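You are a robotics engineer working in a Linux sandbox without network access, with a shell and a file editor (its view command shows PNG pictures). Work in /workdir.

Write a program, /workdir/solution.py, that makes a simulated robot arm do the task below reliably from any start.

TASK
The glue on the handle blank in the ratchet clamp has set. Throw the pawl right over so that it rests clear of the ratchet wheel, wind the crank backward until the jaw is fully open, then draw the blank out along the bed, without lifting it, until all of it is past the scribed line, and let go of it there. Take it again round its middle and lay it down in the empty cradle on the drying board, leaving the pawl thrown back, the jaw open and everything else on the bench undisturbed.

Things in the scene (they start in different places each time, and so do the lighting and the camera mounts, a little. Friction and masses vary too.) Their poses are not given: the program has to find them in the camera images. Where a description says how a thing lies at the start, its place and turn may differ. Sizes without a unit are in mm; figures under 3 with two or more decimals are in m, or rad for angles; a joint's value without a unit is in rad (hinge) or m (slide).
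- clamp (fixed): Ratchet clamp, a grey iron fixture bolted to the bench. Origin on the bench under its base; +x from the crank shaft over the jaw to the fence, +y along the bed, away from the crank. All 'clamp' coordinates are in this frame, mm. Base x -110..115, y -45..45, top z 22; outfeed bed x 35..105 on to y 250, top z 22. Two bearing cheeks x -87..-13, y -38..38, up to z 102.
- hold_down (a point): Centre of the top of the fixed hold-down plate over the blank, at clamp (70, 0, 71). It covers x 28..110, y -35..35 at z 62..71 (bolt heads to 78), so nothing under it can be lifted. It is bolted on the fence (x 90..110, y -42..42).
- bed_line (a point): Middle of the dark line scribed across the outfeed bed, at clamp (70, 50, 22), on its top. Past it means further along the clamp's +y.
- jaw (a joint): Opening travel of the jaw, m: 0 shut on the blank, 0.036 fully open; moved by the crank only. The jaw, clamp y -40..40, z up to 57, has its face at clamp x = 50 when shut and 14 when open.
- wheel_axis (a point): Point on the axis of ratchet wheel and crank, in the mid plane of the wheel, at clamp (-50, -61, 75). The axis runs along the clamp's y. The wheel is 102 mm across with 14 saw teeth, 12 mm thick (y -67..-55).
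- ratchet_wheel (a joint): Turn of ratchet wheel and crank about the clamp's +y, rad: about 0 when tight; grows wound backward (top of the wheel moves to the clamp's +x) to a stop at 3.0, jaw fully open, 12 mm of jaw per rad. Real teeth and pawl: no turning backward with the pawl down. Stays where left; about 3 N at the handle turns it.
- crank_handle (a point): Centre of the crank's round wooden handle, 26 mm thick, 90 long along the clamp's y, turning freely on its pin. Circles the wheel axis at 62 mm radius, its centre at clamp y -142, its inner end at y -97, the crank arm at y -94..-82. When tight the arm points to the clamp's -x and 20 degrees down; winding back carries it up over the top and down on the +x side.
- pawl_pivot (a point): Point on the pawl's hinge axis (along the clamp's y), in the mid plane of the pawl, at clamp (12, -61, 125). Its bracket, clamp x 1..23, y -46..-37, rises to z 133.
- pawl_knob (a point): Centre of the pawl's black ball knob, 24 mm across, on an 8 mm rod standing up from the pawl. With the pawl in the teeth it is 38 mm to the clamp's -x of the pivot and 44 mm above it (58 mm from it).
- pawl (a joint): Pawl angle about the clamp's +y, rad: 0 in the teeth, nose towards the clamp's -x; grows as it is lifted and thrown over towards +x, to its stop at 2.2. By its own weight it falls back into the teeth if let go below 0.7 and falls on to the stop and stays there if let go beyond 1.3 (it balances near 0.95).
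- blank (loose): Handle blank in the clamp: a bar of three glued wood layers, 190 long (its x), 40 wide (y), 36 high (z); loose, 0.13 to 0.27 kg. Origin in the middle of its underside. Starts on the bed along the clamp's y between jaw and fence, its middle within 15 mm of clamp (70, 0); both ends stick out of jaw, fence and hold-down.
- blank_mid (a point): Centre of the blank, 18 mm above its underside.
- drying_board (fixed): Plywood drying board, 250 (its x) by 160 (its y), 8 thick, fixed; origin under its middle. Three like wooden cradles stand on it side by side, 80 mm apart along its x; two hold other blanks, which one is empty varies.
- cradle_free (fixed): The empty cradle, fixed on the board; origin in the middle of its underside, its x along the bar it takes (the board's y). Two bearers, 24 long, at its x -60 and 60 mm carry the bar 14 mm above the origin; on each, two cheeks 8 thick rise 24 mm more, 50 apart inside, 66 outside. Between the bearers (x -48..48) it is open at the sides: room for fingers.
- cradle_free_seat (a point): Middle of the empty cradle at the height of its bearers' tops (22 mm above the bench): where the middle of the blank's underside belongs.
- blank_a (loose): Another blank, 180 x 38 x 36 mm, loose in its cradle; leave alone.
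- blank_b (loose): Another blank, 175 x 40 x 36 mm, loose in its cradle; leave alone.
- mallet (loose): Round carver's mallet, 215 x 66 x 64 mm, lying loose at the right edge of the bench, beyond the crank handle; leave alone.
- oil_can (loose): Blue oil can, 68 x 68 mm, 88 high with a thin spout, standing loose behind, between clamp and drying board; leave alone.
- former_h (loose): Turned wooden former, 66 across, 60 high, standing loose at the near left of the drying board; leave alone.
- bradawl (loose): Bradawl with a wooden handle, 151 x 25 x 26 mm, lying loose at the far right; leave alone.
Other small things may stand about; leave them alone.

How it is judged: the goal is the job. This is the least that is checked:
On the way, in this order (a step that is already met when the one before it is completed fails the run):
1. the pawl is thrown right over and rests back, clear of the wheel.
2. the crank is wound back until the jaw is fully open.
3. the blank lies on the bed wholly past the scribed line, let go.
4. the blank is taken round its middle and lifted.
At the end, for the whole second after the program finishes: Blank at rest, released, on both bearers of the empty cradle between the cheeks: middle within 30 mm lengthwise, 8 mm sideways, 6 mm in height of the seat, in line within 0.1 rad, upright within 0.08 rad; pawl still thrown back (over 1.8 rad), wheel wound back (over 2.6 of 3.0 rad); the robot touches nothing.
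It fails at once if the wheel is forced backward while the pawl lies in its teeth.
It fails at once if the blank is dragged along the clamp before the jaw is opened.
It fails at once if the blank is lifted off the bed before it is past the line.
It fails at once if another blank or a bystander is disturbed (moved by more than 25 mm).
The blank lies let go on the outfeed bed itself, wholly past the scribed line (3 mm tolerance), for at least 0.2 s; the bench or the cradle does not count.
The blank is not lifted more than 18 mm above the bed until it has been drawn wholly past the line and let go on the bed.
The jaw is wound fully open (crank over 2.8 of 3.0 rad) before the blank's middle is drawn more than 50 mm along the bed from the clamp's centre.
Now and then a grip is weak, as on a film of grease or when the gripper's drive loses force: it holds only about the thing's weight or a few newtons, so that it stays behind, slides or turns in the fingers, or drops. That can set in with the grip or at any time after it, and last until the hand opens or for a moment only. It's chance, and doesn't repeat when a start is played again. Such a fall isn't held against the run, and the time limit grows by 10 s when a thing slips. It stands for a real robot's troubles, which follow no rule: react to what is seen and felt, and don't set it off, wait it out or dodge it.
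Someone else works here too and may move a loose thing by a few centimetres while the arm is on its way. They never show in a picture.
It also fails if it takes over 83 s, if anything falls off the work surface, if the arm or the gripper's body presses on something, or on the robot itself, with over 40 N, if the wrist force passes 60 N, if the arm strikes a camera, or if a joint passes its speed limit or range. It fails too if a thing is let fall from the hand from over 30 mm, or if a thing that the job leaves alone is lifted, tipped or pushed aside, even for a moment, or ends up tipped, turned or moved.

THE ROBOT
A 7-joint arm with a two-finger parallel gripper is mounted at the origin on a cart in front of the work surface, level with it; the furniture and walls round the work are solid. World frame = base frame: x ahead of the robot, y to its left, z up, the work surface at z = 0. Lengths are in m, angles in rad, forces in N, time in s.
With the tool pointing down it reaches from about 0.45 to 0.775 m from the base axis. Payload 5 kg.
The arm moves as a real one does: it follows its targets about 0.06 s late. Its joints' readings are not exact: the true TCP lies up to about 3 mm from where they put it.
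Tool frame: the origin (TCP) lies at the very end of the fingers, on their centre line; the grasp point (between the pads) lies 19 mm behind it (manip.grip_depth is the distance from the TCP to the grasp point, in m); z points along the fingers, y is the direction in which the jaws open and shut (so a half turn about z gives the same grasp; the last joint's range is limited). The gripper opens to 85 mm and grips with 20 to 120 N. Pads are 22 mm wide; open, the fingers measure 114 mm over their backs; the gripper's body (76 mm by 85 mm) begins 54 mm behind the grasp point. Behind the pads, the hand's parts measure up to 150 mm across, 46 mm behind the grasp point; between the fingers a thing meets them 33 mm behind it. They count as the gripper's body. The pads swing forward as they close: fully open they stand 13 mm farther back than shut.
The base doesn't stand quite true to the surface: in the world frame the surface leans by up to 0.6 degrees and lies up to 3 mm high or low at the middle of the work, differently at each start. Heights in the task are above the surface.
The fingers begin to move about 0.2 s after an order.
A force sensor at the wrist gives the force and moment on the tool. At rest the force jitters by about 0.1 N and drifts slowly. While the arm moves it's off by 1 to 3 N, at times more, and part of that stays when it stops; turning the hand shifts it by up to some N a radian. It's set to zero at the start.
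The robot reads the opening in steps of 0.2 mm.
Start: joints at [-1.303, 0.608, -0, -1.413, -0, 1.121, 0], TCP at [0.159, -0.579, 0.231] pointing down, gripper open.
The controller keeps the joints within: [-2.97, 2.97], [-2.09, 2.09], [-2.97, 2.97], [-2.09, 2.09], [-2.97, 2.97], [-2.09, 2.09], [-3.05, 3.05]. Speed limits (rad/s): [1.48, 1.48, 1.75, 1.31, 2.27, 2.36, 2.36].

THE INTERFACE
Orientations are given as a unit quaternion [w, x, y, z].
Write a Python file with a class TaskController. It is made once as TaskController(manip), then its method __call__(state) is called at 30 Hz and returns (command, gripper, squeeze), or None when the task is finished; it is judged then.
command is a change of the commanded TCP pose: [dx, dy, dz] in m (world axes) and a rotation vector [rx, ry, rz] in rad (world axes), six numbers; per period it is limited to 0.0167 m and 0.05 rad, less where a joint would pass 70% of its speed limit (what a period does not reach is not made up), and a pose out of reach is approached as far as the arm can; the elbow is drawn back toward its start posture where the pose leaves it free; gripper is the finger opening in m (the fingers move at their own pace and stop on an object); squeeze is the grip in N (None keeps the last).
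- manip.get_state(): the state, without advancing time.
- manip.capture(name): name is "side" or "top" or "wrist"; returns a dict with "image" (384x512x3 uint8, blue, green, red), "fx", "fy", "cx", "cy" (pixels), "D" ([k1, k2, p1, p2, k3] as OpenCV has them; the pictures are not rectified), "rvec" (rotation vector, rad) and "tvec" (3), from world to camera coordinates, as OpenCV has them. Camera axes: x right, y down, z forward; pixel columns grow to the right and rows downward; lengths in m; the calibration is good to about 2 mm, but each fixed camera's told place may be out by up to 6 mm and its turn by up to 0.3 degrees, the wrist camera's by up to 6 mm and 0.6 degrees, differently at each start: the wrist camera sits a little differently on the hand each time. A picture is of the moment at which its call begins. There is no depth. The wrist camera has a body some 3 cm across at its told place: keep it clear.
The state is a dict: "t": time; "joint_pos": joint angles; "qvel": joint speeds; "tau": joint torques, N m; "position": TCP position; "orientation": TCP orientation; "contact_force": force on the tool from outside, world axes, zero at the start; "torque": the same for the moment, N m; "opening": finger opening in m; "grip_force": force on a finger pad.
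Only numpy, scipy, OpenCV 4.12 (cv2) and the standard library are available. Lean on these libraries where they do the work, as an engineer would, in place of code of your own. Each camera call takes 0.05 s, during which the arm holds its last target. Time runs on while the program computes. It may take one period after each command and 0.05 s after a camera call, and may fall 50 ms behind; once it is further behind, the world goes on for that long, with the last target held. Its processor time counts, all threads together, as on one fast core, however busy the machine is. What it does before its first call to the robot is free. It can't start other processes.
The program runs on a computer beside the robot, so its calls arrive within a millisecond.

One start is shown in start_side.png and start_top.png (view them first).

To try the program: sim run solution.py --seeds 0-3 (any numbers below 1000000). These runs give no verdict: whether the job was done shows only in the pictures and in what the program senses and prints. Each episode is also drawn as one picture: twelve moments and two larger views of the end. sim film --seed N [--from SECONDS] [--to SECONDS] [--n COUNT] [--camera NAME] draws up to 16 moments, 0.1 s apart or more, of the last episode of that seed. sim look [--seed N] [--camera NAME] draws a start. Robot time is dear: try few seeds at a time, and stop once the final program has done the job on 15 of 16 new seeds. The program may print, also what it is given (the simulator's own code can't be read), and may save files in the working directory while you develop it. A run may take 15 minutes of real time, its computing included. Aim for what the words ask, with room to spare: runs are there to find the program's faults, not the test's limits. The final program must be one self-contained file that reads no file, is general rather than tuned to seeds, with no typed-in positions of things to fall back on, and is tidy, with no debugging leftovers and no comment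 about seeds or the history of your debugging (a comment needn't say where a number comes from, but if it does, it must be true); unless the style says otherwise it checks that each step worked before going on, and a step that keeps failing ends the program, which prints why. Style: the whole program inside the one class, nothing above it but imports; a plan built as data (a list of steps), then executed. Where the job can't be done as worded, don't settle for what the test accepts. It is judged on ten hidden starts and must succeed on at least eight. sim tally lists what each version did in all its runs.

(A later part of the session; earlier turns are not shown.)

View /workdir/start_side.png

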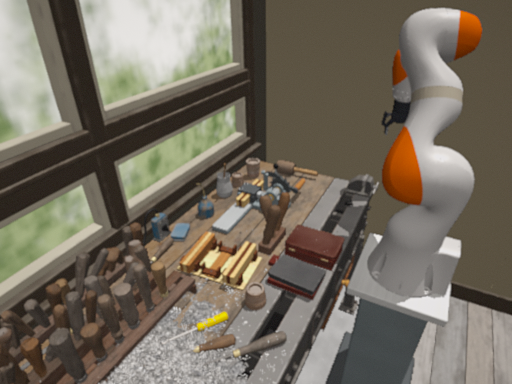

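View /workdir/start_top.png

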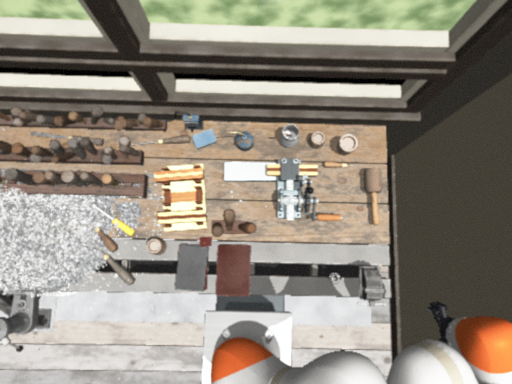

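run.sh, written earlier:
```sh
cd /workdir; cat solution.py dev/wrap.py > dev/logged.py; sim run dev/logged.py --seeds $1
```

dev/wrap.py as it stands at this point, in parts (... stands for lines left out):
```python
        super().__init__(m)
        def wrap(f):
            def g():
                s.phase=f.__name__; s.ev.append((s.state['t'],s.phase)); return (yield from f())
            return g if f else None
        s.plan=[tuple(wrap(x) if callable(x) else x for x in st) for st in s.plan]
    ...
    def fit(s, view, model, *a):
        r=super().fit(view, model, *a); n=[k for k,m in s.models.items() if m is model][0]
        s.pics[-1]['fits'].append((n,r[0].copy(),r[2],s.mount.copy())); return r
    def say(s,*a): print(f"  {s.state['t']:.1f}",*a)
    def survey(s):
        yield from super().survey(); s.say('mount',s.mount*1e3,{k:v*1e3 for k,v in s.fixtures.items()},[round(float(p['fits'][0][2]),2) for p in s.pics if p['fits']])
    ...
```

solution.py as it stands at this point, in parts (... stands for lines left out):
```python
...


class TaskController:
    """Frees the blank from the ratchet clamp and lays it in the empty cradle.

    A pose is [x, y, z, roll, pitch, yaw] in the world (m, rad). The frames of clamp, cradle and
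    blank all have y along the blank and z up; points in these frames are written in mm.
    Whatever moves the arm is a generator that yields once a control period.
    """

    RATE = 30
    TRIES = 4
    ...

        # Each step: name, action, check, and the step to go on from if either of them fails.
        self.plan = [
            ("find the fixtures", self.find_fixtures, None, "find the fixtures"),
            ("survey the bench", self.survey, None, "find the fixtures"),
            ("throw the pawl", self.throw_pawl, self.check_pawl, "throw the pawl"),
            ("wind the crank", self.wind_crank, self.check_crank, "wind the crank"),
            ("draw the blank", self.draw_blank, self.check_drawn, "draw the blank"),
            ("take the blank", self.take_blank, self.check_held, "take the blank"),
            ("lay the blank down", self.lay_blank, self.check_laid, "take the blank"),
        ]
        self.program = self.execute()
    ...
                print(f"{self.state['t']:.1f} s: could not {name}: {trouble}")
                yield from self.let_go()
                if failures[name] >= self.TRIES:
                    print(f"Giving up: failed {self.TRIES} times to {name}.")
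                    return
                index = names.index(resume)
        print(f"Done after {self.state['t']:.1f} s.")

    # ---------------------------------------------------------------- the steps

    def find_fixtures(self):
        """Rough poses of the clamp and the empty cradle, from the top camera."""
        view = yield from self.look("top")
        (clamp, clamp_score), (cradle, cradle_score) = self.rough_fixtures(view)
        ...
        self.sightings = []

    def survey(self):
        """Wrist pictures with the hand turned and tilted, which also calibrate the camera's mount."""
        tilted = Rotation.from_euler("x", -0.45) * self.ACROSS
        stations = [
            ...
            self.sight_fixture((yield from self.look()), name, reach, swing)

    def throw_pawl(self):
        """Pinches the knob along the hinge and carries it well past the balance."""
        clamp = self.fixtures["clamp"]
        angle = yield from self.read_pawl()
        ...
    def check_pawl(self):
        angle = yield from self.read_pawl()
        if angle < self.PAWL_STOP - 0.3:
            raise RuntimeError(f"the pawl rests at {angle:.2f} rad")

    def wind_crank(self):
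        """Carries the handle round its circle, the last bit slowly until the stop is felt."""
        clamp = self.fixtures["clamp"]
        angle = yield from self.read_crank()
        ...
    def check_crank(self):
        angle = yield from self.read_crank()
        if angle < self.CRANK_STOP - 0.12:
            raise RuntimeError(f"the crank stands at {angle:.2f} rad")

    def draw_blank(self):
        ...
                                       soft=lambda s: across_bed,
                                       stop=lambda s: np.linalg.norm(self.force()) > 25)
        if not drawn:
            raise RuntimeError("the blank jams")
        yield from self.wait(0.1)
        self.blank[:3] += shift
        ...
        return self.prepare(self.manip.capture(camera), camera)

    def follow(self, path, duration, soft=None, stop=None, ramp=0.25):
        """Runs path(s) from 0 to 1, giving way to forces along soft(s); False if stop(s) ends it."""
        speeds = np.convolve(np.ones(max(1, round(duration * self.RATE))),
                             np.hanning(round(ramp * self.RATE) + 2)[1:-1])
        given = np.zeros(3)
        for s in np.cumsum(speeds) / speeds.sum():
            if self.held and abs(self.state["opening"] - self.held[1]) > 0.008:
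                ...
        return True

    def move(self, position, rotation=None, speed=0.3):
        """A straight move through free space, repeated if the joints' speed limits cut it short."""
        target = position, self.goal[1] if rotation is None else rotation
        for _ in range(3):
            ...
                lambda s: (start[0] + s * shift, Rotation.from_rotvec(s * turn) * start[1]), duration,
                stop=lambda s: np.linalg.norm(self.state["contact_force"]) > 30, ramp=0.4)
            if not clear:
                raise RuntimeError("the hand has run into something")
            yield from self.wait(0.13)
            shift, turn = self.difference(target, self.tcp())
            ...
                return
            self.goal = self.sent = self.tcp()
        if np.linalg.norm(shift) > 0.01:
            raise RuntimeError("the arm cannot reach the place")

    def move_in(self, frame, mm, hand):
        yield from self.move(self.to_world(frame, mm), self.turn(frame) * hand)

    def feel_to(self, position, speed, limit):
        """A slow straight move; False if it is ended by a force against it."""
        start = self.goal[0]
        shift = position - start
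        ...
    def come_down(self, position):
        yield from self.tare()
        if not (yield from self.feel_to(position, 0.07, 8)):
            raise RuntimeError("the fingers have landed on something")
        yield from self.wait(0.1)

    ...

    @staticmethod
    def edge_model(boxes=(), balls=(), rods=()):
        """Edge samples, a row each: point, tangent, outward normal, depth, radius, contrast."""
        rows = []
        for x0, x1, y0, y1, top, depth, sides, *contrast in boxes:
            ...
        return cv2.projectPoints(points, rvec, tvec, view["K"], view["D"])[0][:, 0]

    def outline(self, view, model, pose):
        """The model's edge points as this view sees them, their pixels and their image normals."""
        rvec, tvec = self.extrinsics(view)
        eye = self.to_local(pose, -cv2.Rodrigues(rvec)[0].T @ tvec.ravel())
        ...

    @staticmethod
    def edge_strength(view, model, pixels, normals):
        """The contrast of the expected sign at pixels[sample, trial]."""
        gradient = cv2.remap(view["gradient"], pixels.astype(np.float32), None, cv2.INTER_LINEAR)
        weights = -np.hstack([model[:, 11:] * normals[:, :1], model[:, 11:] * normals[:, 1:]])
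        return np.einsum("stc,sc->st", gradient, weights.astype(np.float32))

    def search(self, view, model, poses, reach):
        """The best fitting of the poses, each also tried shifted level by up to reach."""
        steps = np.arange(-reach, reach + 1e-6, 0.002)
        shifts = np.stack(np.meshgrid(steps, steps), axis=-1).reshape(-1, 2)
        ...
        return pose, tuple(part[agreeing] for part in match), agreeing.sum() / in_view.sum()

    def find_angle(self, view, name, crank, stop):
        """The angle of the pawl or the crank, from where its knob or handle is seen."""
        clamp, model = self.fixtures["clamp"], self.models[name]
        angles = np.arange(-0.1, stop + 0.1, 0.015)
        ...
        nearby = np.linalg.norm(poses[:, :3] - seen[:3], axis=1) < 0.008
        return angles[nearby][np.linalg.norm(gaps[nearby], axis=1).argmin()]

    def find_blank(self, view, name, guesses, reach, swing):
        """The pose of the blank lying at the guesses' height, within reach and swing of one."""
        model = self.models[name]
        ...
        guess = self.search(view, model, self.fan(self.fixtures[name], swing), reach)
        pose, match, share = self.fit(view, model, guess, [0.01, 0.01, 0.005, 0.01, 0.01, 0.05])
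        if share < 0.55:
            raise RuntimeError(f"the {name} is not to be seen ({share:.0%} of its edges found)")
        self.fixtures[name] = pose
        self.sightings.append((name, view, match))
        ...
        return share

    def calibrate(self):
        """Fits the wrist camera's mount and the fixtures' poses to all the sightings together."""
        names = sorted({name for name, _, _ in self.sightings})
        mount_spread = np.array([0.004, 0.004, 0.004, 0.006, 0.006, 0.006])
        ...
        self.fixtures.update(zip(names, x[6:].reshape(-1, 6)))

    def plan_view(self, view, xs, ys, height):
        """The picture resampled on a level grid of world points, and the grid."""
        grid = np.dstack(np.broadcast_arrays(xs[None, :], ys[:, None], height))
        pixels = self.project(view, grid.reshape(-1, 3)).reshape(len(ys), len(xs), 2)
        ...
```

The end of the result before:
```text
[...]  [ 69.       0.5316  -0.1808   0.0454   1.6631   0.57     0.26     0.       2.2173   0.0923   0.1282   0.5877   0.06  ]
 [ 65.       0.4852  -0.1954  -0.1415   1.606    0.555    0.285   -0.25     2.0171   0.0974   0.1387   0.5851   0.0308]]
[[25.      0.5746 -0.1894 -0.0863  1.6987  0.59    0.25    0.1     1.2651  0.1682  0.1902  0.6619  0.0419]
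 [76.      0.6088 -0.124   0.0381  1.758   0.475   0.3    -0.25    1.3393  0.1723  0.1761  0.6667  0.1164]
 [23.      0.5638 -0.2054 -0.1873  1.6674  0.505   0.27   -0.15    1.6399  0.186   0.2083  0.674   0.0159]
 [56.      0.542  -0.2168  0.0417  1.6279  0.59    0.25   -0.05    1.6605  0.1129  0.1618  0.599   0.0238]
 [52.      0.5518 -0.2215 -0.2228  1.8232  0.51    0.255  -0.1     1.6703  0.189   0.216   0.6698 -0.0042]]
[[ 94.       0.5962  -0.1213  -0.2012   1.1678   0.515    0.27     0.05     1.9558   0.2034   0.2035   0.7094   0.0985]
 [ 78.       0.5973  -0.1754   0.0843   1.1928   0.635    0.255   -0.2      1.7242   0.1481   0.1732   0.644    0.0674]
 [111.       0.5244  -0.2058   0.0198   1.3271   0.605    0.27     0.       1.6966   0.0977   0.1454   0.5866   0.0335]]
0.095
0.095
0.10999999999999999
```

```bash
cd /workdir; cat > solution.py <<'E'
from functools import partial

import cv2
import numpy as np
from scipy.optimize import least_squares
from scipy.spatial.transform import Rotation


class TaskController:
    """Frees the blank from the ratchet clamp and lays it in the empty cradle.

    A pose is [x, y, z, roll, pitch, yaw] in the world (m, rad). The frames of clamp, cradle and
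    blank all have y along the blank and z up; places within such a frame are written in mm.
    Whatever takes time is a generator that yields once a control period. A step that goes wrong
    raises RuntimeError with the reason.
    """

    RATE = 30                   # Hz
    TRIES = 4                   # for each step
    TRAVEL_HEIGHT = 0.24        # m, clear of everything on the bench
    WIDE_OPEN = 0.085           # m
    GIVE = 1.5e-5               # m that the hand yields in a period for each N ...
    FORCE_NOISE = 3             # ... above this many

    # Hand pointing down, with the jaws across the blank (camera to -y) or along it (camera to +x).
    ACROSS = Rotation.from_euler("xz", [np.pi, -np.pi / 2])
    ALONG = Rotation.from_euler("x", np.pi)

    # In the clamp's frame: the levers as (pivot, arm at angle 0), and where to look at things from.
    PAWL, PAWL_STOP = ((12, -61, 125), (-38, 0, 44)), 2.2
    CRANK, CRANK_STOP = ((-50, -142, 75), (-58.3, 0, -21.2)), 3.0
    PAWL_VIEW, CRANK_VIEW, BED_VIEW = (0, -40, 260), (40, -142, 240), (70, 130, 175)
    BED_X, BED_Z, LINE_Y = 70, 22, 50
    SEAT_Z, CRADLE_PITCH = 22, 80
    HALF_LENGTH = 95            # of the blank
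    GRIP_HEIGHT = 7             # of the fingertips above the blank's underside

    # Edge models. A box is (x0, x1, y0, y1, top, depth, sides, brighter, warmer): at the named
    # sides (lower case for the low one) the inside is brighter or warmer than the outside, by the
    # given sign. A ball is (centre, radius, brighter, warmer). A profile lists (y, radius) of a
    # turned wooden piece.
    SHAPES = {
        "clamp": {"boxes": [
            (35, 105, 118, 250, 22, 0, "xXY", 1, 0),        # outfeed bed
            (52, 88, -35, 35, 71, 9, "yY", 0, -1),          # hold-down against the blank
            (63.3, 76.7, 45, 78, 58, 0, "xX", -0.5, 1),     # the clamped blank's dark layer
            (63.3, 76.7, -78, -45, 58, 0, "xX", -0.5, 1),
            (-10, 25, -45, 45, 22, 22, "Y", 0, -1)]},       # base
        "cradle": {"boxes": [
            (-19, 19, -42, 42, 12, 4, "xX", 0, 1),          # strip between the bearers
            (-33, 33, 52, 68, 46, 38, "xX", 0, 1),          # cheeks
            (-33, 33, -68, -52, 46, 38, "xX", 0, 1),
            (-18, 18, 48, 72, 22, 10, "yY", -1, 0),         # bearers
            (-18, 18, -72, -48, 22, 10, "yY", -1, 0)],
            "balls": [((0, 60, 22), 3.5, 0, -1), ((0, -60, 22), 3.5, 0, -1)]},      # screws
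        "knob": {"balls": [((0, 0, 0), 12, -1, 0)]},
        "handle": {"boxes": [(-4, 4, -43, 44.5, 7, 14, "yY", 0, 1)], "profile": [
            (-38, 11.7), (-30, 11.6), (-22, 11.5), (-13, 12.1), (-8, 12.4), (-4, 12.6),
            (4, 13.2), (9, 13.2), (13, 13.2), (18, 13.2), (22, 13.1), (30, 12.5)]},
        # The blank's dark middle layer and its outline: all of it, its front end, a short piece
        # from anywhere along it, and the half that the camera sees while it is held.
        "blank": {"boxes": [(-6.7, 6.7, -93, 93, 36, 0, "xX", -0.5, 1),
                            (-20, 20, -95, 95, 36, 36, "xXyY", 0, 1)]},
        "nose": {"boxes": [(-6.7, 6.7, 55, 93, 36, 0, "xX", -0.5, 1),
                           (-20, 20, 55, 95, 36, 36, "xXY", 0, 1)]},
        "piece": {"boxes": [(-6.7, 6.7, -18, 10, 36, 0, "xX", -0.5, 1),
                            (-20, 20, -18, 10, 36, 36, "xX", 0, 1)]},
        "tail": {"boxes": [(-6.7, 6.7, -85, 0, 36, 0, "xX", -0.5, 1),
                           (-20, 20, -85, -10, 36, 0, "xX", 0, 1)]},
    }

    # How far a fit may be expected to move a pose: one lying level at a known height, and any.
    LEVEL = np.array([0.005, 0.005, 0.0002, 0.001, 0.001, 0.05])
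    FREE = np.array([0.01, 0.01, 0.005, 0.03, 0.03, 0.05])

    def __init__(self, manip):
        self.manip = manip
        self.models = {name: self.edge_model(**shape) for name, shape in self.SHAPES.items()}
        self.mount = np.zeros(6)        # correction to the wrist camera's told place and turn
        self.fixtures = {}              # poses of clamp and cradle
        self.sightings = []             # edges of the fixtures found in wrist pictures
        self.blank = None               # pose in which the blank last lay
        self.held = None                # (name, opening) of what is gripped
        self.lifted = False             # the blank has been lifted and not yet set down
        self.state = None
        self.goal = self.sent = None    # TCP (position, rotation): wanted, and commanded so far
        self.opening, self.squeeze = self.WIDE_OPEN, 20
        self.force_zero = np.zeros(3)

        # The blank is drawn in two strokes, which keeps the hand off the far end of the bed and
        # what stands about there.
        half_out, past_line = 78, self.LINE_Y + 18 + self.HALF_LENGTH
        # Each step: name, action, check, and how many steps to go back if either of them fails.
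        self.plan = [
            ("find the fixtures", self.find_fixtures, None, 0),
            ("survey the bench", self.survey, None, 1),
            ("throw the pawl", self.throw_pawl, self.check_pawl, 0),
            ("wind the crank", self.wind_crank, self.check_crank, 0),
            ("draw the blank half out", partial(self.draw, half_out),
             partial(self.check_drawn, half_out), 0),
            ("draw the blank past the line", partial(self.draw, past_line),
             partial(self.check_drawn, past_line), 0),
            ("find the blank lying free", self.find_free_blank, None, 1),
            ("take the blank", self.take_blank, self.check_hold, 1),
            ("lay the blank in the cradle", self.lay_blank, self.check_laid, 2),
        ]
        self.program = self.execute()

    def __call__(self, state):
        self.state = state
        if self.goal is None:
            self.goal = self.sent = self.tcp()
        if next(self.program, "finished") == "finished":
            return None
        shift, turn = self.difference(self.goal, self.sent)
        self.sent = self.goal
        return np.r_[shift, turn], self.opening, self.squeeze

    def execute(self):
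        failures = [0] * len(self.plan)
        index, troubled = 0, False
        while index < len(self.plan):
            name, action, check, back = self.plan[index]
            try:
                if troubled:
                    yield from self.free_hand()
                yield from action()
                if check:
                    yield from check()
                index, troubled = index + 1, False
            except RuntimeError as trouble:
                print(f"{self.state['t']:.1f} s: could not {name}: {trouble}.")
                failures[index] += 1
                if failures[index] == self.TRIES:
                    print(f"Giving up: failed {self.TRIES} times to {name}.")
                    return
                index, troubled = index - back, True
        print(f"Done after {self.state['t']:.1f} s.")

    # ---------------------------------------------------------------- the steps

    def find_fixtures(self):
        """Rough poses of the clamp and the empty cradle, from the top camera."""
        view = yield from self.look("top")
        image, grid = self.plan_view(view, (0.6, 0, 0.03), (0.3, 0.6), 0.005)
        blue, red = image[..., 0], image[..., 2]
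        bench = float(np.median(red))
        metal = np.clip((image.min(axis=2) / bench - 0.8) / 0.4, 0, 1)
        wood = np.clip((red - blue - 15) / 20, 0, 1) * np.clip((red - bench) / (250 - bench), 0, 1)
        warmth = np.clip(np.log((red + 8) / (blue + 8)), 0, 0.8)
        templates = {
            "clamp": [
                (metal, [(35, 105, 115, 250, 1), (15, 33, 60, 250, -0.3), (107, 125, 60, 250, -0.3),
                         (35, 105, 252, 272, -0.3), (42, 100, -32, 32, -0.5),
                         (-105, -10, -42, 42, 0.5), (-105, 10, 50, 75, -0.3)]),
                (wood, [(55, 95, -80, -45, 0.5), (55, 95, 45, 80, 0.5)])],
            "cradle": [
                (wood, [(-42, 42, -46, 46, 1.5), (-32, 32, 50, 70, -0.5), (-32, 32, -70, -50, -0.5)]),
                (warmth, [(-18, 18, -70, 70, 2), (24, 42, -44, 44, -1), (-42, -24, -44, 44, -1)])],
        }
        for name, layers in templates.items():
            self.fixtures[name], score = self.match_template(grid, layers, 0.8)
            if score < 0.7:
                raise RuntimeError(f"the top camera does not show the {name}")
        self.sightings, self.mount = [], np.zeros(6)

    def survey(self):
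        """Wrist pictures with the hand turned and tilted, which also calibrate the camera's mount."""
        tilted = Rotation.from_euler("x", -0.45) * self.ACROSS
        stations = [
            ("clamp", (30, -20, 280), self.ACROSS, 0.03, 0.14),
            ("cradle", (20, 10, 250), self.ACROSS, 0.034, 0.36),
            ("clamp", (70, 150, 250), tilted, 0.016, 0.04),
            ("clamp", self.PAWL_VIEW, self.ALONG, 0.016, 0.04),
        ]
        for name, place, hand, reach, swing in stations:
            view = yield from self.look_from(self.fixtures[name], place, hand)
            self.fixtures[name], match = self.find(view, name, [self.fixtures[name]], reach, swing,
                                                   self.FREE)
            self.sightings.append((name, view, match))
            self.calibrate()

    def throw_pawl(self):
        """Pinches the knob along the hinge and carries it well past the balance."""
        clamp = self.fixtures["clamp"]
        angle = yield from self.read_pawl()
        if angle > self.PAWL_STOP - 0.3:
            return
        self.opening = 0.06
        grip = self.swung(self.PAWL, angle) - (0, 0, 12)
        yield from self.move_in(clamp, grip + (0, 0, 40), self.ALONG)
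        yield from self.come_down(self.to_world(clamp, grip))
        yield from self.close_on("knob", 0.024, 25)
        yield from self.swing(self.PAWL, angle, 1.85, rate=0.9, limit=35, ramp=0.6)
        yield from self.let_go()

    def check_pawl(self):
        angle = yield from self.read_pawl()
        if angle < self.PAWL_STOP - 0.3:
            raise RuntimeError(f"the pawl rests at {angle:.2f} rad")

    def wind_crank(self):
        """Carries the handle round its circle, the last bit slowly until the stop is felt."""
        clamp = self.fixtures["clamp"]
        angle = yield from self.read_crank()
        self.opening = 0.06
        grip = self.swung(self.CRANK, angle) - (0, 0, 18)
        yield from self.move_in(clamp, grip + (0, 0, 42), self.ACROSS)
        yield from self.come_down(self.to_world(clamp, grip))
        yield from self.close_on("handle", 0.026, 40)
        near_stop = max(angle, self.CRANK_STOP - 0.15)
        if (yield from self.swing(self.CRANK, angle, near_stop, rate=0.9, limit=20)):
            yield from self.swing(self.CRANK, near_stop, self.CRANK_STOP + 0.3, rate=0.2, limit=10)
        yield from self.let_go()

    def check_crank(self):
        angle = yield from self.read_crank()
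        if angle < self.CRANK_STOP - 0.1:
            raise RuntimeError(f"the crank stands at {angle:.2f} rad")

    def draw(self, target):
        """Takes the blank just outside the clamp and slides its middle to y = target."""
        clamp = self.fixtures["clamp"]
        x, middle = yield from self.read_bed()
        if middle > target - 6:
            return
        grip = np.clip(70 - middle, 20 - self.HALF_LENGTH, self.HALF_LENGTH - 17)
        if middle + grip < 56:
            raise RuntimeError("too little of the blank sticks out of the clamp")
        yield from self.grip_blank(self.placed(clamp, (x, middle + grip, self.BED_Z)), "piece", 40)
        start = self.goal[0]
        shift = self.turn(clamp).apply([self.BED_X - 3 - x, target - middle, 0]) / 1000
        across_bed = self.turn(clamp).apply([[1, 0, 0], [0, 0, 1]])
        drawn = yield from self.follow(lambda s: start + s * shift, np.linalg.norm(shift) / 0.09,
                                       soft=lambda s: across_bed,
                                       stop=lambda s: np.linalg.norm(self.force()) > 25)
        if not drawn:
            raise RuntimeError("the blank jams")
        yield from self.let_go()

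    def check_drawn(self, target):
        _, middle = yield from self.read_bed()
        if middle < target - 10:
            raise RuntimeError(f"the blank has stayed {target - middle:.0f} mm behind")

    def find_free_blank(self):
        """Looks for the whole blank where it last lay or, if it has fallen, below the hand."""
        if self.lifted:
            yield from self.find_fallen_blank()
        view = yield from self.look_from(self.levelled(self.blank), (0, -20, 150), self.ACROSS)
        on_bed = self.on_bed()
        self.blank, _ = self.find(view, "blank", [self.blank], 0.05, 0.3,
                                  self.LEVEL if on_bed else self.FREE)
        corners = self.to_world(self.blank, [(x, -self.HALF_LENGTH, 0) for x in (-20, 20)])
        if on_bed and self.to_local(self.fixtures["clamp"], corners)[:, 1].min() < self.LINE_Y + 3:
            raise RuntimeError("it is not wholly past the line")

    def take_blank(self):
        yield from self.grip_blank(self.blank, "blank", 60)
        self.lifted = True
        yield from self.move(self.goal[0] + (0, 0, 0.03), speed=0.15)

    def check_hold(self):
        sag, pitch = yield from self.read_hold()
        if sag > 4 or abs(pitch) > 0.08 or self.state["grip_force"] < self.squeeze / 3:
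            raise RuntimeError(f"the grip is weak (slid {sag:.0f} mm, turned {pitch:.2f} rad, "
                               f"{self.state['grip_force']:.0f} N)")

    def lay_blank(self):
        yield from self.carry_to(self.placed(self.fixtures["cradle"], (0, 0, self.SEAT_Z)))
        yield from self.let_go()

    def check_laid(self):
        seat = self.placed(self.fixtures["cradle"], (0, 0, self.SEAT_Z))
        view = yield from self.look_from(seat, (0, -15, 190), self.ACROSS)
        self.blank, _ = self.find(view, "blank", [seat], 0.04, 0.12, self.FREE)
        shift, turn = self.to_local(seat, self.blank[:3]), self.blank[3:] - seat[3:]
        if np.any(np.abs(shift) > (7, 20, 6)) or np.any(np.abs(turn) > (0.07, 0.15, 0.09)):
            raise RuntimeError(f"it lies {shift.round()} mm and {turn.round(2)} rad off the seat")

    # ---------------------------------------------------------------- looking at the work

    def read_pawl(self):
        view = yield from self.look_from(self.fixtures["clamp"], self.PAWL_VIEW, self.ALONG)
        return self.find_angle(view, "knob", self.PAWL, self.PAWL_STOP)

    def read_crank(self):
        view = yield from self.look_from(self.fixtures["clamp"], self.CRANK_VIEW, self.ACROSS)
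        return self.find_angle(view, "handle", self.CRANK, self.CRANK_STOP)

    def read_bed(self):
        """The clamp x of the blank's front end, and the clamp y of its middle."""
        clamp = self.fixtures["clamp"]
        if self.to_local(clamp, self.goal[0])[1] < 0:       # on the crank's side: over the pawl first
            yield from self.move_in(clamp, (self.BED_X, 30, self.CRANK_VIEW[2]), self.ACROSS)
        view = yield from self.look_from(clamp, self.BED_VIEW, self.ACROSS)
        along_bed = [self.placed(clamp, (self.BED_X, y, self.BED_Z)) for y in (10, 90, 170)]
        pose, _ = self.find(view, "nose", along_bed, 0.04, 0.1, self.LEVEL)
        x, y, _ = self.to_local(clamp, self.to_world(pose, (0, self.HALF_LENGTH, 0)))
        self.blank = self.placed(clamp, (x, y - self.HALF_LENGTH, self.BED_Z))
        return x, y - self.HALF_LENGTH

    def read_hold(self):
        """How far the held blank has slid down (mm) and turned (rad) between the fingers."""
        view = yield from self.look()
        position, rotation = self.tcp()
        hand = np.r_[position, (rotation * self.ACROSS.inv()).as_euler("xyz")]
        guesses = [self.placed(hand, (0, 0, -self.GRIP_HEIGHT - sag)) + (0, 0, 0, pitch, 0, 0)
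                   for sag in range(-6, 28, 3) for pitch in np.arange(-0.3, 0.31, 0.05)]
        pose, _ = self.find(view, "tail", guesses, 0, 0, (0.002, 0.0001, 0.005, 0.05, 0.005, 0.01))
        return -self.GRIP_HEIGHT - self.to_local(hand, pose[:3])[2], pose[3] - hand[3]

    def find_fallen_blank(self):
        """Searches the bench below the hand for a dark layer between two light ones."""
        cradle = self.fixtures["cradle"]
        below = np.r_[self.goal[0][:2], np.zeros(4)]
        view = yield from self.look_from(below, (20, -30, 330), self.ACROSS)
        image, grid = self.plan_view(view, below[:3] + (0, 0, 0.045), (0.22, 0.25), 0.0025)
        warmth = np.log((image[..., 2] + 8) / (image[..., 0] + 8))
        darkness = -np.log(image.mean(axis=2) + 8)
        stripes = sum(np.clip(layer - cv2.medianBlur(cv2.blur(layer, (9, 9)), 5), -0.25, 0.25)
                      for layer in (warmth, darkness))
        x, y, _ = np.abs(self.to_local(cradle, grid.reshape(-1, 3))).T.reshape(3, *stripes.shape)
        for neighbour in (1, 2):
            stripes[(np.abs(x - neighbour * self.CRADLE_PITCH) < 25) & (y < 110)] = 0
        pose, _ = self.match_template(grid, [(stripes, [
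            (-6, 6, -95, 95, 1), (8, 19, -95, 95, -0.5), (-19, -8, -95, 95, -0.5)])], np.pi / 2)
        guesses = [pose + (0, 0, height, 0, 0, 0) for height in (0, 0.011, 0.022, 0.034, 0.046)]
        self.blank, _ = self.find(view, "blank", guesses, 0.024, 0.04,
                                  (0.01, 0.01, 0.01, 0.1, 0.1, 0.05))
        self.lifted = False

    def on_bed(self):
        x, y, z = self.to_local(self.fixtures["clamp"], self.blank[:3])
        return abs(x - self.BED_X) < 35 and y < 250 and abs(z - self.BED_Z) < 2

    # ---------------------------------------------------------------- handling

    def grip_blank(self, pose, model, squeeze):
        """Grips the blank at a pose's origin, after a last look in case it has been moved."""
        self.opening = 0.066
        yield from self.move_in(pose, (0, -12, 65), self.ACROSS)
        seen, _ = self.find((yield from self.look()), model, [pose], 0.036, 0, self.LEVEL)
        x, y, _ = self.to_local(pose, seen[:3])
        if abs(x) > 5 or (model == "blank" and abs(y) > 8):
            raise RuntimeError("the blank has been moved")
        yield from self.come_down(self.to_world(pose, (x, 0, self.GRIP_HEIGHT)))
        yield from self.close_on("blank", 0.04, squeeze)

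    def carry_to(self, seat):
        """Takes the held blank to a pose and lowers it there until it is felt to rest."""
        if np.linalg.norm(seat[:2] - self.goal[0][:2]) > 0.01:
            yield from self.move(np.r_[self.goal[0][:2], self.TRAVEL_HEIGHT])
            yield from self.move(np.r_[seat[:2], self.TRAVEL_HEIGHT], self.turn(seat) * self.ACROSS)
            yield from self.move_in(seat, (0, 0, self.GRIP_HEIGHT + 55), self.ACROSS)
        sag, pitch = yield from self.read_hold()
        rest = self.GRIP_HEIGHT + sag
        if self.to_local(seat, self.goal[0])[2] > rest + 30:
            level = Rotation.from_euler("x", -pitch if abs(pitch) > 0.04 else 0) * self.ACROSS
            yield from self.move_in(seat, (0, 0, rest + 30), level)
        yield from self.tare()
        if (yield from self.feel_to(self.to_world(seat, (0, 0, rest + 7)), 0.025, 5)):
            yield from self.feel_to(self.to_world(seat, (0, 0, 0)), 0.012, 5)
        self.blank, self.lifted = seat, False

    def swing(self, lever, start, end, rate, limit, ramp=0.25):
        """Carries a held lever round its axis, yielding across its path; False if it is stopped."""
        clamp = self.fixtures["clamp"]
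        offset = self.goal[0] - self.to_world(clamp, self.swung(lever, start))
        axis = self.turn(clamp).apply([0, 1, 0])

        def path(s):
            return self.to_world(clamp, self.swung(lever, start + s * (end - start))) + offset

        def radial(s):
            arm = path(s) - offset - self.to_world(clamp, lever[0])
            return arm / np.linalg.norm(arm)

        def resisted(s):
            return self.force() @ np.cross(radial(s), axis) > limit or np.linalg.norm(self.force()) > 38

        return (yield from self.follow(path, (end - start) / rate, stop=resisted, ramp=ramp,
                                       soft=lambda s: np.array([radial(s), axis])))

    def come_down(self, position):
        yield from self.tare()
        if not (yield from self.feel_to(position, 0.07, 8)):
            raise RuntimeError("the fingers have landed on something")

    def close_on(self, thing, width, squeeze):
        """Shuts the fingers gently, letting the thing centre the hand, and then squeezes."""
        self.squeeze = 20
        jaw_axis = self.goal[1].apply([[0, 1, 0]])
        start, openings = self.goal[0], []

        def gripping(_):
            openings.append(self.state["opening"])
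            self.opening = max(0.0, min(self.opening - 0.001, width + 0.008))
            stalled = len(openings) > 8 and np.ptp(openings[-4:]) < 0.0005
            return stalled and openings[-1] > self.opening + 0.01

        yield from self.follow(lambda s: start, 1.6, soft=lambda s: jaw_axis, stop=gripping)
        self.opening, self.squeeze = 0.0, squeeze
        yield from self.wait(0.25)
        opening = self.state["opening"]
        if abs(opening - width) > 0.005:
            raise RuntimeError(f"the fingers shut to {1000 * opening:.0f} mm, not on the {thing}")
        self.held = thing, opening

    def let_go(self):
        """Opens the fingers just clear of what they hold and draws them up off it."""
        self.held = None
        self.opening = min(self.WIDE_OPEN, max(self.state["opening"] + 0.018, 0.055))
        for _ in range(self.RATE):
            yield
            if self.state["opening"] > self.opening - 0.003:
                break
        yield from self.move(self.goal[0] + (0, 0, 0.05))
        self.opening = self.WIDE_OPEN

    def free_hand(self):
        """After trouble: puts a lifted blank back where it lay, and gets the hand clear."""
        if self.held and self.lifted:
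            yield from self.carry_to(self.blank)
        if self.opening < self.WIDE_OPEN:
            yield from self.let_go()

    # ---------------------------------------------------------------- the arm

    def tcp(self):
        return (np.array(self.state["position"]),
                Rotation.from_quat(self.state["orientation"], scalar_first=True))

    def force(self):
        return self.state["contact_force"] - self.force_zero

    def wait(self, seconds):
        for _ in range(round(seconds * self.RATE)):
            yield

    def tare(self):
        readings = []
        for _ in range(3):
            yield
            readings.append(self.state["contact_force"])
        self.force_zero = np.mean(readings, axis=0)

    def follow(self, path, duration, soft=None, stop=None, ramp=0.25):
        """Runs path(s) from 0 to 1, giving way to forces along soft(s); False if stop(s) ends it.

        The path gives a position, or a position and a rotation.
        """
        speeds = np.convolve(np.ones(max(1, round(duration * self.RATE))),
                             np.hanning(round(ramp * self.RATE) + 2)[1:-1])
        given = np.zeros(3)
        for s in np.cumsum(speeds) / speeds.sum():
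            if self.held and self.state["opening"] < self.held[1] - 0.008:
                thing, self.held = self.held[0], None
                raise RuntimeError(f"the {thing} has slipped from the fingers")
            if stop and stop(s):
                self.goal = self.tcp()[0], self.goal[1]
                return False
            if soft:
                axes = soft(s)
                load = axes @ self.force()
                excess = load - np.clip(load, -self.FORCE_NOISE, self.FORCE_NOISE)
                given += self.GIVE * np.clip(excess, -20, 20) @ axes
            target = path(s)
            position, rotation = target if isinstance(target, tuple) else (target, self.goal[1])
            self.goal = position + given, rotation
            yield
        return True

    def move(self, position, rotation=None, speed=0.3):
        """A straight move through free space, repeated if the joints' speed limits cut it short."""
        target = position, self.goal[1] if rotation is None else rotation
        for _ in range(3):
            start = self.goal
            shift, turn = self.difference(target, start)
            duration = max(np.linalg.norm(shift) / speed, np.linalg.norm(turn) / 1.2)
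            limit = max(25, np.linalg.norm(self.state["contact_force"]) + 10)
            clear = yield from self.follow(
                lambda s: (start[0] + s * shift, Rotation.from_rotvec(s * turn) * start[1]),
                duration, stop=lambda s: np.linalg.norm(self.state["contact_force"]) > limit, ramp=0.4)
            if not clear:
                raise RuntimeError("the hand has run into something")
            yield from self.wait(0.13)
            shift, turn = self.difference(target, self.tcp())
            if np.linalg.norm(shift) < 0.001 and np.linalg.norm(turn) < 0.004:
                return
            self.goal = self.sent = self.tcp()
        if np.linalg.norm(shift) > 0.01:
            raise RuntimeError("the arm cannot reach the place")

    def move_in(self, frame, mm, hand):
        yield from self.move(self.to_world(frame, mm), self.turn(frame) * hand)

    def feel_to(self, position, speed, limit):
        """A slow straight move; False if it is ended by a force against it."""
        start = self.goal[0]
        shift = position - start
        length = np.linalg.norm(shift)
        return (yield from self.follow(lambda s: start + s * shift, length / speed,
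                                       stop=lambda s: -self.force() @ shift > limit * length))

    def look_from(self, frame, mm, hand):
        """A wrist picture from about the given place."""
        shift, turn = self.difference((self.to_world(frame, mm), self.turn(frame) * hand), self.goal)
        if np.linalg.norm(shift) > 0.02 or np.linalg.norm(turn) > 0.05:
            yield from self.move_in(frame, mm, hand)
        return (yield from self.look())

    def look(self, camera="wrist"):
        yield
        return self.prepare(self.manip.capture(camera), camera)

    # ---------------------------------------------------------------- geometry

    @staticmethod
    def turn(pose):
        return Rotation.from_euler("xyz", pose[3:])

    def to_world(self, pose, mm):
        return pose[:3] + self.turn(pose).apply(np.asarray(mm, float) / 1000)

    def to_local(self, pose, point):
        return self.turn(pose).inv().apply(point - pose[:3]) * 1000

    def placed(self, pose, mm):
        return np.r_[self.to_world(pose, mm), pose[3:]]

    @staticmethod
    def levelled(pose):
        return pose * (1, 1, 1, 0, 0, 1)

    @staticmethod
    def swung(lever, angle):
        """Where a lever's end is when it is turned about the clamp's y."""
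        return lever[0] + Rotation.from_euler("y", angle).apply(lever[1])

    @staticmethod
    def difference(target, start):
        return target[0] - start[0], (target[1] * start[1].inv()).as_rotvec()

    # ---------------------------------------------------------------- vision

    @staticmethod
    def edge_model(boxes=(), balls=(), profile=()):
        """Edge samples, a row each: point, tangent, outward normal, depth, radius, contrast."""
        rows = []
        for x0, x1, y0, y1, top, depth, sides, *contrast in boxes:
            edges = {"x": ((x0, y0), (x0, y1), (-1, 0)), "X": ((x1, y0), (x1, y1), (1, 0)),
                     "y": ((x0, y0), (x1, y0), (0, -1)), "Y": ((x0, y1), (x1, y1), (0, 1))}
            for start, end, (nx, ny) in (edges[side] for side in sides):
                count = max(10, int(np.linalg.norm(np.subtract(end, start)) / 7))
                for x, y in np.linspace(start, end, count + 2)[1:-1]:
                    rows.append([x, y, top, -ny, nx, 0, nx, ny, 0, depth, 0, *contrast])
        for centre, radius, *contrast in balls:
            for angle in np.linspace(0, 2 * np.pi, 16, endpoint=False):
                nx, ny = np.cos(angle), np.sin(angle)
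                rows.append([*centre, -ny, nx, 0, nx, ny, 0, 0, radius, *contrast])
        for y, radius in profile:
            rows += [[0, y, 0, 0, nx, 0, nx, 0, 0, 0, radius, 0, 1] for nx in (-1, 1)]
        return np.array(rows, float)

    @staticmethod
    def prepare(view, camera):
        """Adds the gradients of brightness and of warmth (red over blue, blind to shadows)."""
        image = view["image"].astype(np.float32) + 8
        layers = np.dstack([np.log(image.mean(axis=2)), 2 * np.log(image[..., 2] / image[..., 0])])
        smooth = cv2.GaussianBlur(layers, (0, 0), 1)
        view["gradient"] = np.dstack([cv2.Sobel(smooth, -1, 1, 0, scale=1 / 8),
                                      cv2.Sobel(smooth, -1, 0, 1, scale=1 / 8)])
        view["K"] = np.array([[view["fx"], 0, view["cx"]], [0, view["fy"], view["cy"]], [0, 0, 1]])
        view["on_wrist"] = camera == "wrist"
        return view

    def extrinsics(self, view, mount=None):
        mount = (self.mount if mount is None else mount) * view["on_wrist"]
        return cv2.composeRT(np.ravel(view["rvec"]), np.ravel(view["tvec"]), mount[3:], mount[:3])[:2]

    def project(self, view, points, mount=None):
        rvec, tvec = self.extrinsics(view, mount)
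        points = np.ascontiguousarray(points)
        return cv2.projectPoints(points, rvec, tvec, view["K"], view["D"])[0][:, 0]

    def outline(self, view, model, pose):
        """The model's edge points as this view sees them, their pixels and their image normals."""
        rvec, tvec = self.extrinsics(view)
        eye = self.to_local(pose, -cv2.Rodrigues(rvec)[0].T @ tvec.ravel())
        points, tangents, outward = model[:, :3].copy(), model[:, 3:6], model[:, 6:9]
        rays = eye - points
        sideways = np.cross(tangents, rays)
        sideways /= np.linalg.norm(sideways, axis=1, keepdims=True)
        points[:, 2] -= model[:, 9] * (np.sum(rays * outward, axis=1) > 0)  # foot of a visible side
        points += model[:, 10:11] * sideways                                # rim of a round thing
        both = self.project(view, self.to_world(pose, np.vstack([points, points + tangents])))
        pixels, ahead = np.split(both, 2)
        normals = (ahead - pixels)[:, ::-1] * [-1, 1]
        return points, pixels, normals / np.linalg.norm(normals, axis=1, keepdims=True)

    @staticmethod
    def edge_strength(view, model, pixels, normals):
        """The contrast of the expected sign at pixels[sample, trial]."""
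        gradient = cv2.remap(view["gradient"], pixels.astype(np.float32), None, cv2.INTER_LINEAR)
        weights = -np.hstack([model[:, 11:] * normals[:, :1], model[:, 11:] * normals[:, 1:]])
        return np.einsum("stc,sc->st", gradient, weights.astype(np.float32))

    def search(self, view, model, poses, reach):
        """The best fitting of the poses, each also tried shifted level by up to reach."""
        steps = np.arange(-reach, reach + 1e-6, 0.002)
        shifts = np.stack(np.meshgrid(steps, steps), axis=-1).reshape(-1, 2)
        best_score, best_pose = -np.inf, None
        for pose in poses:
            points, pixels, normals = self.outline(view, model, pose)
            world = self.to_world(pose, points)
            slopes = np.stack([self.project(view, world + step) - pixels
                               for step in np.eye(3)[:2] * 0.01], axis=1) / 0.01
            strength = self.edge_strength(view, model, pixels[:, None] + shifts @ slopes, normals)
            scores = np.tanh(strength / 0.08).mean(axis=0)
            if scores.max() > best_score:
                best_score = scores.max()
                best_pose = pose + np.r_[shifts[scores.argmax()], np.zeros(4)]
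        return best_pose

    def trace(self, view, model, pose, reach):
        """Edges within reach (px) of the outline; also which samples are in view, which found."""
        points, pixels, normals = self.outline(view, model, pose)
        offsets = np.arange(-reach, reach + 0.1, 0.25)
        across = pixels[:, None] + offsets[:, None] * normals[:, None]
        strength = self.edge_strength(view, model, across, normals)
        peak, height = strength.argmax(axis=1), strength.max(axis=1)
        size = np.array(view["image"].shape[1::-1])
        in_view = np.all((pixels > reach + 1) & (pixels < size - reach - 2), axis=1)
        found = in_view & (height > 0.03) & (peak > 0) & (peak < len(offsets) - 1)
        crest = np.maximum(strength - 0.7 * height[:, None], 0)
        weights = (crest * (np.abs(offsets - offsets[peak, None]) < 2))[found]
        edges = pixels[found] + normals[found] * (weights @ offsets / weights.sum(axis=1))[:, None]
        return (points[found], edges, normals[found]), in_view, found

    def misfit(self, view, match, pose, mount=None):
        points, edges, normals = match
        pixels = self.project(view, self.to_world(pose, points), mount)
        return np.sum((pixels - edges) * normals, axis=1)

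    def fit(self, view, model, guess, spread):
        """Refines a pose on the edges; also gives the edges that agree and their share."""
        pose = guess
        for reach in (6, 4, 3):
            match, in_view, found = self.trace(view, model, pose, reach)
            if found.sum() < 8:
                return pose, None, 0.0
            result = least_squares(
                lambda x: np.r_[self.misfit(view, match, guess + x * spread), x],
                (pose - guess) / spread, loss="soft_l1", ftol=1e-3, max_nfev=10)
            pose = guess + result.x * spread
        agreeing = np.abs(self.misfit(view, match, pose)) < 1.5
        return pose, tuple(part[agreeing] for part in match), agreeing.sum() / in_view.sum()

    def find(self, view, name, guesses, reach, swing, spread):
        """A thing's pose, within reach (m) and swing (rad) of one of the guesses, and its edges."""
        model = self.models[name]
        poses = [guess + (0, 0, 0, 0, 0, yaw)
                 for guess in guesses for yaw in np.arange(-swing, swing + 1e-6, 0.02)]
        pose, match, share = self.fit(view, model, self.search(view, model, poses, reach), spread)
        if share < 0.5:
            raise RuntimeError(f"the {name} is not to be seen ({share:.0%} of its edges found)")
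        return pose, match

    def find_angle(self, view, name, lever, stop):
        """The angle of the pawl or the crank, from where its knob or handle is seen."""
        angles = np.arange(-0.1, stop + 0.1, 0.015)
        poses = np.array([self.placed(self.fixtures["clamp"], self.swung(lever, angle))
                          for angle in angles])
        seen, _ = self.find(view, name, poses, 0.002, 0, self.LEVEL)
        gaps = self.project(view, poses[:, :3]) - self.project(view, seen[None, :3])
        gaps[np.linalg.norm(poses[:, :3] - seen[:3], axis=1) > 0.01] += 1000
        return angles[np.linalg.norm(gaps, axis=1).argmin()]

    def calibrate(self):
        """Fits the wrist camera's mount and the fixtures' poses to all the sightings together."""
        names = sorted({name for name, _, _ in self.sightings})
        mount_spread = np.array([0.004, 0.004, 0.004, 0.006, 0.006, 0.006])
        level_spread = np.array([0.003, 0.006, 0.006])

        def residuals(x):
            mount, poses = x[:6], dict(zip(names, x[6:].reshape(-1, 6)))
            edges = [self.misfit(view, match, poses[name], mount) / 2
                     for name, view, match in self.sightings]
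            level = [pose[2:5] / level_spread for pose in poses.values()]
            return np.concatenate(edges + level + [mount / mount_spread])

        start = np.concatenate([self.mount] + [self.fixtures[name] for name in names])
        x = least_squares(residuals, start, method="lm", ftol=1e-3).x
        self.mount = x[:6]
        self.fixtures.update(zip(names, x[6:].reshape(-1, 6)))

    def plan_view(self, view, centre, half_size, step):
        """The picture resampled on a level grid of world points, and the grid."""
        xs, ys = (middle + np.arange(-half, half, step) for middle, half in zip(centre, half_size))
        grid = np.dstack(np.broadcast_arrays(xs[None, :], ys[:, None], centre[2]))
        pixels = self.project(view, grid.reshape(-1, 3)).reshape(len(ys), len(xs), 2)
        image = cv2.remap(view["image"], pixels.astype(np.float32), None, cv2.INTER_LINEAR)
        return image.astype(np.float32), grid

    @staticmethod
    def match_template(grid, layers, swing):
        """The pose at which patches (x0, x1, y0, y1, weight) best fit their layers, and its score."""
        step = (grid[0, 1, 0] - grid[0, 0, 0]) * 1000
        half = int(max(np.abs(patches).max() for _, patches in layers) * 1.15 / step) + 1
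        u, v = np.meshgrid(*[np.arange(-half, half + 1) * step] * 2)
        best_score, best_pose = -np.inf, None
        for yaw in np.arange(-swing, swing + 1e-6, 0.05):
            x, y = u * np.cos(yaw) + v * np.sin(yaw), v * np.cos(yaw) - u * np.sin(yaw)
            scores = 0
            for layer, patches in layers:
                kernel = np.zeros(u.shape, np.float32)
                for x0, x1, y0, y1, weight in patches:
                    inside = (x >= x0) & (x < x1) & (y >= y0) & (y < y1)
                    kernel[inside] += weight / inside.sum()
                scores = scores + cv2.filter2D(layer, -1, kernel, borderType=cv2.BORDER_CONSTANT)
            _, score, _, (column, row) = cv2.minMaxLoc(scores)
            if score > best_score:
                best_score, best_pose = score, np.r_[grid[row, column, :2], 0, 0, 0, yaw]
        return best_pose, best_score
E
python3 - <<'E'
s=open('dev/wrap.py').read()
i=s.index('    def find_blank')
s=s[:i]+'''    def find(s,v,n,*a):
        r,m=super().find(v,n,*a)
        if n in('blank','nose','piece'):
            f=min(s.fixtures.values(),key=lambda f:np.linalg.norm(s.to_world(f,(0,100 if f is s.fixtures['clamp'] else 0,0))[:2]-r[:2]))
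            s.say(n,s.to_local(f,r[:3]).round(1),(r-f)[3:].round(2),round(s.pics[-1]['fits'][-1][2],2))
        return r,m
    def read_hold(s,*a):
        r=yield from super().read_hold(*a); s.say('hold',np.array(r),round(s.pics[-1]['fits'][-1][2],2),round(s.state['grip_force'])); return r
'''
s=s.replace("s.phase=f.__name__","s.phase=getattr(f,'func',f).__name__")
s=s.replace('''def say(s,*a): print(f"  {s.state['t']:.1f}",*a)''','''def say(s,*a): print(f"{s.state['t']:.1f}",*a,end=' | ')''')
open('dev/wrap.py','w').write(s)
E
bash dev/run.sh 2-4
```

```text
seed 2: ran (56.97 s, 0.83 s of it while the program computed)
  peaks (forces smoothed over 0.04 s; joint_speed as a share of its limit): {'wrist_N': 21.66, 'joint_speed': 0.7}
  printed:
    9.0 mount [ 3.978  1.747  2.994 -6.285 -1.877 12.892] {'clamp': array([ 611.477, -198.411,   -1.85 ,    4.16 ,    0.229, -192.044]), 'cradle': array([ 580.924,  273.988,   -2.488,    1.726,    0.937, -228.87 ])} [1.0, 0.85, 1.0, 0.99] | 9.0 knob -0.055 1.0 | 16.3 knob 2.09 0.75 | 18.3 handle 0.05 1.0 | 28.3 handle 3.02 1.0 | 30.4 nose [69.9  7.  22. ] [-0.  0. -0.] 1.0 | 31.4 piece [70.7 78.3 21.9] [ 0.  0. -0.] 1.0 | 36.4 nose [68.1 77.3 22. ] [-0.    0.    0.01] 1.0 | 36.5 nose [68.1 77.3 22. ] [-0.    0.    0.01] 1.0 | 37.5 piece [69.1 62.2 22. ] [ 0.   -0.    0.01] 0.92 | 42.6 nose [ 69.4 164.7  22.1] [ 0.   -0.    0.01] 1.0 | 42.7 blank [ 69.3 164.3  22.1] [0.   0.   0.01] 1.0 | 43.8 blank [ 69.5 164.2  21.9] [0.   0.   0.01] 1.0 | 46.6 hold [ 0.553 -0.012] 1.0 61 | 50.5 hold [ 0.335 -0.01 ] 0.91 20 | 55.6 blank [ 0.1 -1.2 26.6] [0.   0.01 0.01] 0.85 | Done after 55.6 s.
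    dev/data/r002_28064.pkl find_fixtures@0 survey@0 throw_pawl@9 check_pawl@15 wind_crank@16 check_crank@27 draw@28 check_drawn@36 draw@36 check_drawn@42 find_free_blank@43 take_blank@43 check_hold@47 lay_blank@47 check_laid@55
seed 3: ran (53.47 s, 0.5 s of it while the program computed)
  peaks (forces smoothed over 0.04 s; joint_speed as a share of its limit): {'wrist_N': 22.87, 'joint_speed': 0.7}
  printed:
    9.2 mount [ 2.763 -1.665  1.369 -5.77  -7.153 13.478] {'clamp': array([ 531.446, -201.006,   -1.987,    3.61 ,   -1.836,   -4.451]), 'cradle': array([518.006, 265.223,  -1.492,   2.265,  -1.391, -75.763])} [0.95, 0.94, 0.92, 1.0] | 9.3 knob -0.1 1.0 | 16.6 knob 2.06 0.94 | 18.5 handle 0.08 0.95 | 27.9 handle 2.975 1.0 | 30.1 nose [70.  -2.6 22.1] [ 0.  0. -0.] 1.0 | 31.0 piece [70.1 83.9 22. ] [-0.   -0.   -0.01] 1.0 | 36.1 nose [66.6 78.  22. ] [-0. -0. -0.] 1.0 | 36.2 nose [66.5 78.  22. ] [-0. -0. -0.] 1.0 | 37.1 piece [ 66.3 106.   21.8] [-0.  0. -0.] 1.0 | 42.3 nose [67.4 97.  22. ] [-0.    0.    0.01] 0.84 | 42.3 s: could not draw the blank past the line: the blank has stayed 66 mm behind.
    42.4 nose [67.4 96.9 22. ] [-0.    0.    0.01] 0.84 | 43.3 piece [66.4 87.9 22. ] [-0.  0.  0.] 1.0 | 48.3 nose [67.7 96.9 22. ] [-0.    0.    0.01] 0.84 | 48.3 s: could not draw the blank past the line: the blank has stayed 66 mm behind.
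    48.4 nose [67.5 97.  22. ] [-0.    0.    0.01] 0.84 | 49.3 s: could not draw the blank past the line: the piece is not to be seen (32% of its edges found).
    51.2 nose [67.5 97.  22. ] [-0.    0.    0.01] 0.84 | 52.1 s: could not draw the blank past the line: the piece is not to be seen (32% of its edges found).
    Giving up: failed 4 times to draw the blank past the line.
    dev/data/r002_28064.pkl find_fixtures@0 survey@0 throw_pawl@9 check_pawl@16 wind_crank@17 check_crank@27 draw@28 check_drawn@35 draw@36 check_drawn@41 draw@42 check_drawn@47 draw@48 draw@50
seed 4: ran (55.94 s, 0.88 s of it while the program computed)
  peaks (forces smoothed over 0.04 s; joint_speed as a share of its limit): {'wrist_N': 20.79, 'joint_speed': 0.7}
  printed:
    8.7 mount [ 1.862 -2.844  5.761 -3.577 -2.626  6.426] {'clamp': array([ 600.446, -151.906,    2.566,    1.255,    1.63 , -190.393]), 'cradle': array([595.212, 271.332,  -0.253,   2.859,   0.916, -93.828])} [0.97, 0.97, 0.96, 0.99] | 8.8 knob -0.025 1.0 | 16.1 knob 2.135 0.94 | 18.0 handle 0.095 1.0 | 28.1 handle 2.975 0.98 | 30.2 nose [69.6 -4.5 22. ] [-0.   -0.   -0.01] 1.0 | 31.2 piece [69.9 70.  21.9] [ 0. -0. -0.] 1.0 | 36.3 nose [66.3 77.6 22. ] [-0.    0.   -0.01] 1.0 | 36.4 nose [66.3 77.6 22. ] [-0.    0.   -0.01] 1.0 | 37.4 piece [ 66.7 102.6  21.9] [ 0.   -0.   -0.01] 1.0 | 42.5 nose [ 66.9 163.3  22. ] [ 0. -0. -0.] 0.92 | 42.6 blank [ 66.9 164.   21.8] [-0.  0. -0.] 0.98 | 43.6 blank [ 66.8 163.8  21.7] [-0. -0. -0.] 1.0 | 46.5 hold [ 0.18  -0.004] 1.0 60 | 50.2 hold [ 0.3   -0.009] 0.86 60 | 54.5 blank [-0.4 -0.5 23.6] [-0.    0.01 -0.  ] 0.8 | Done after 54.5 s.
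    dev/data/r002_28064.pkl find_fixtures@0 survey@0 throw_pawl@9 check_pawl@15 wind_crank@16 check_crank@27 draw@28 check_drawn@35 draw@36 check_drawn@42 find_free_blank@43 take_blank@43 check_hold@46 lay_blank@46 check_laid@54
seed 2 drawn, picture: /workdir/pics/film_7_2.png
seed 3 drawn, picture: /workdir/pics/film_7_3.png
seed 4 drawn, picture: /workdir/pics/film_7_4.png
3 run
```

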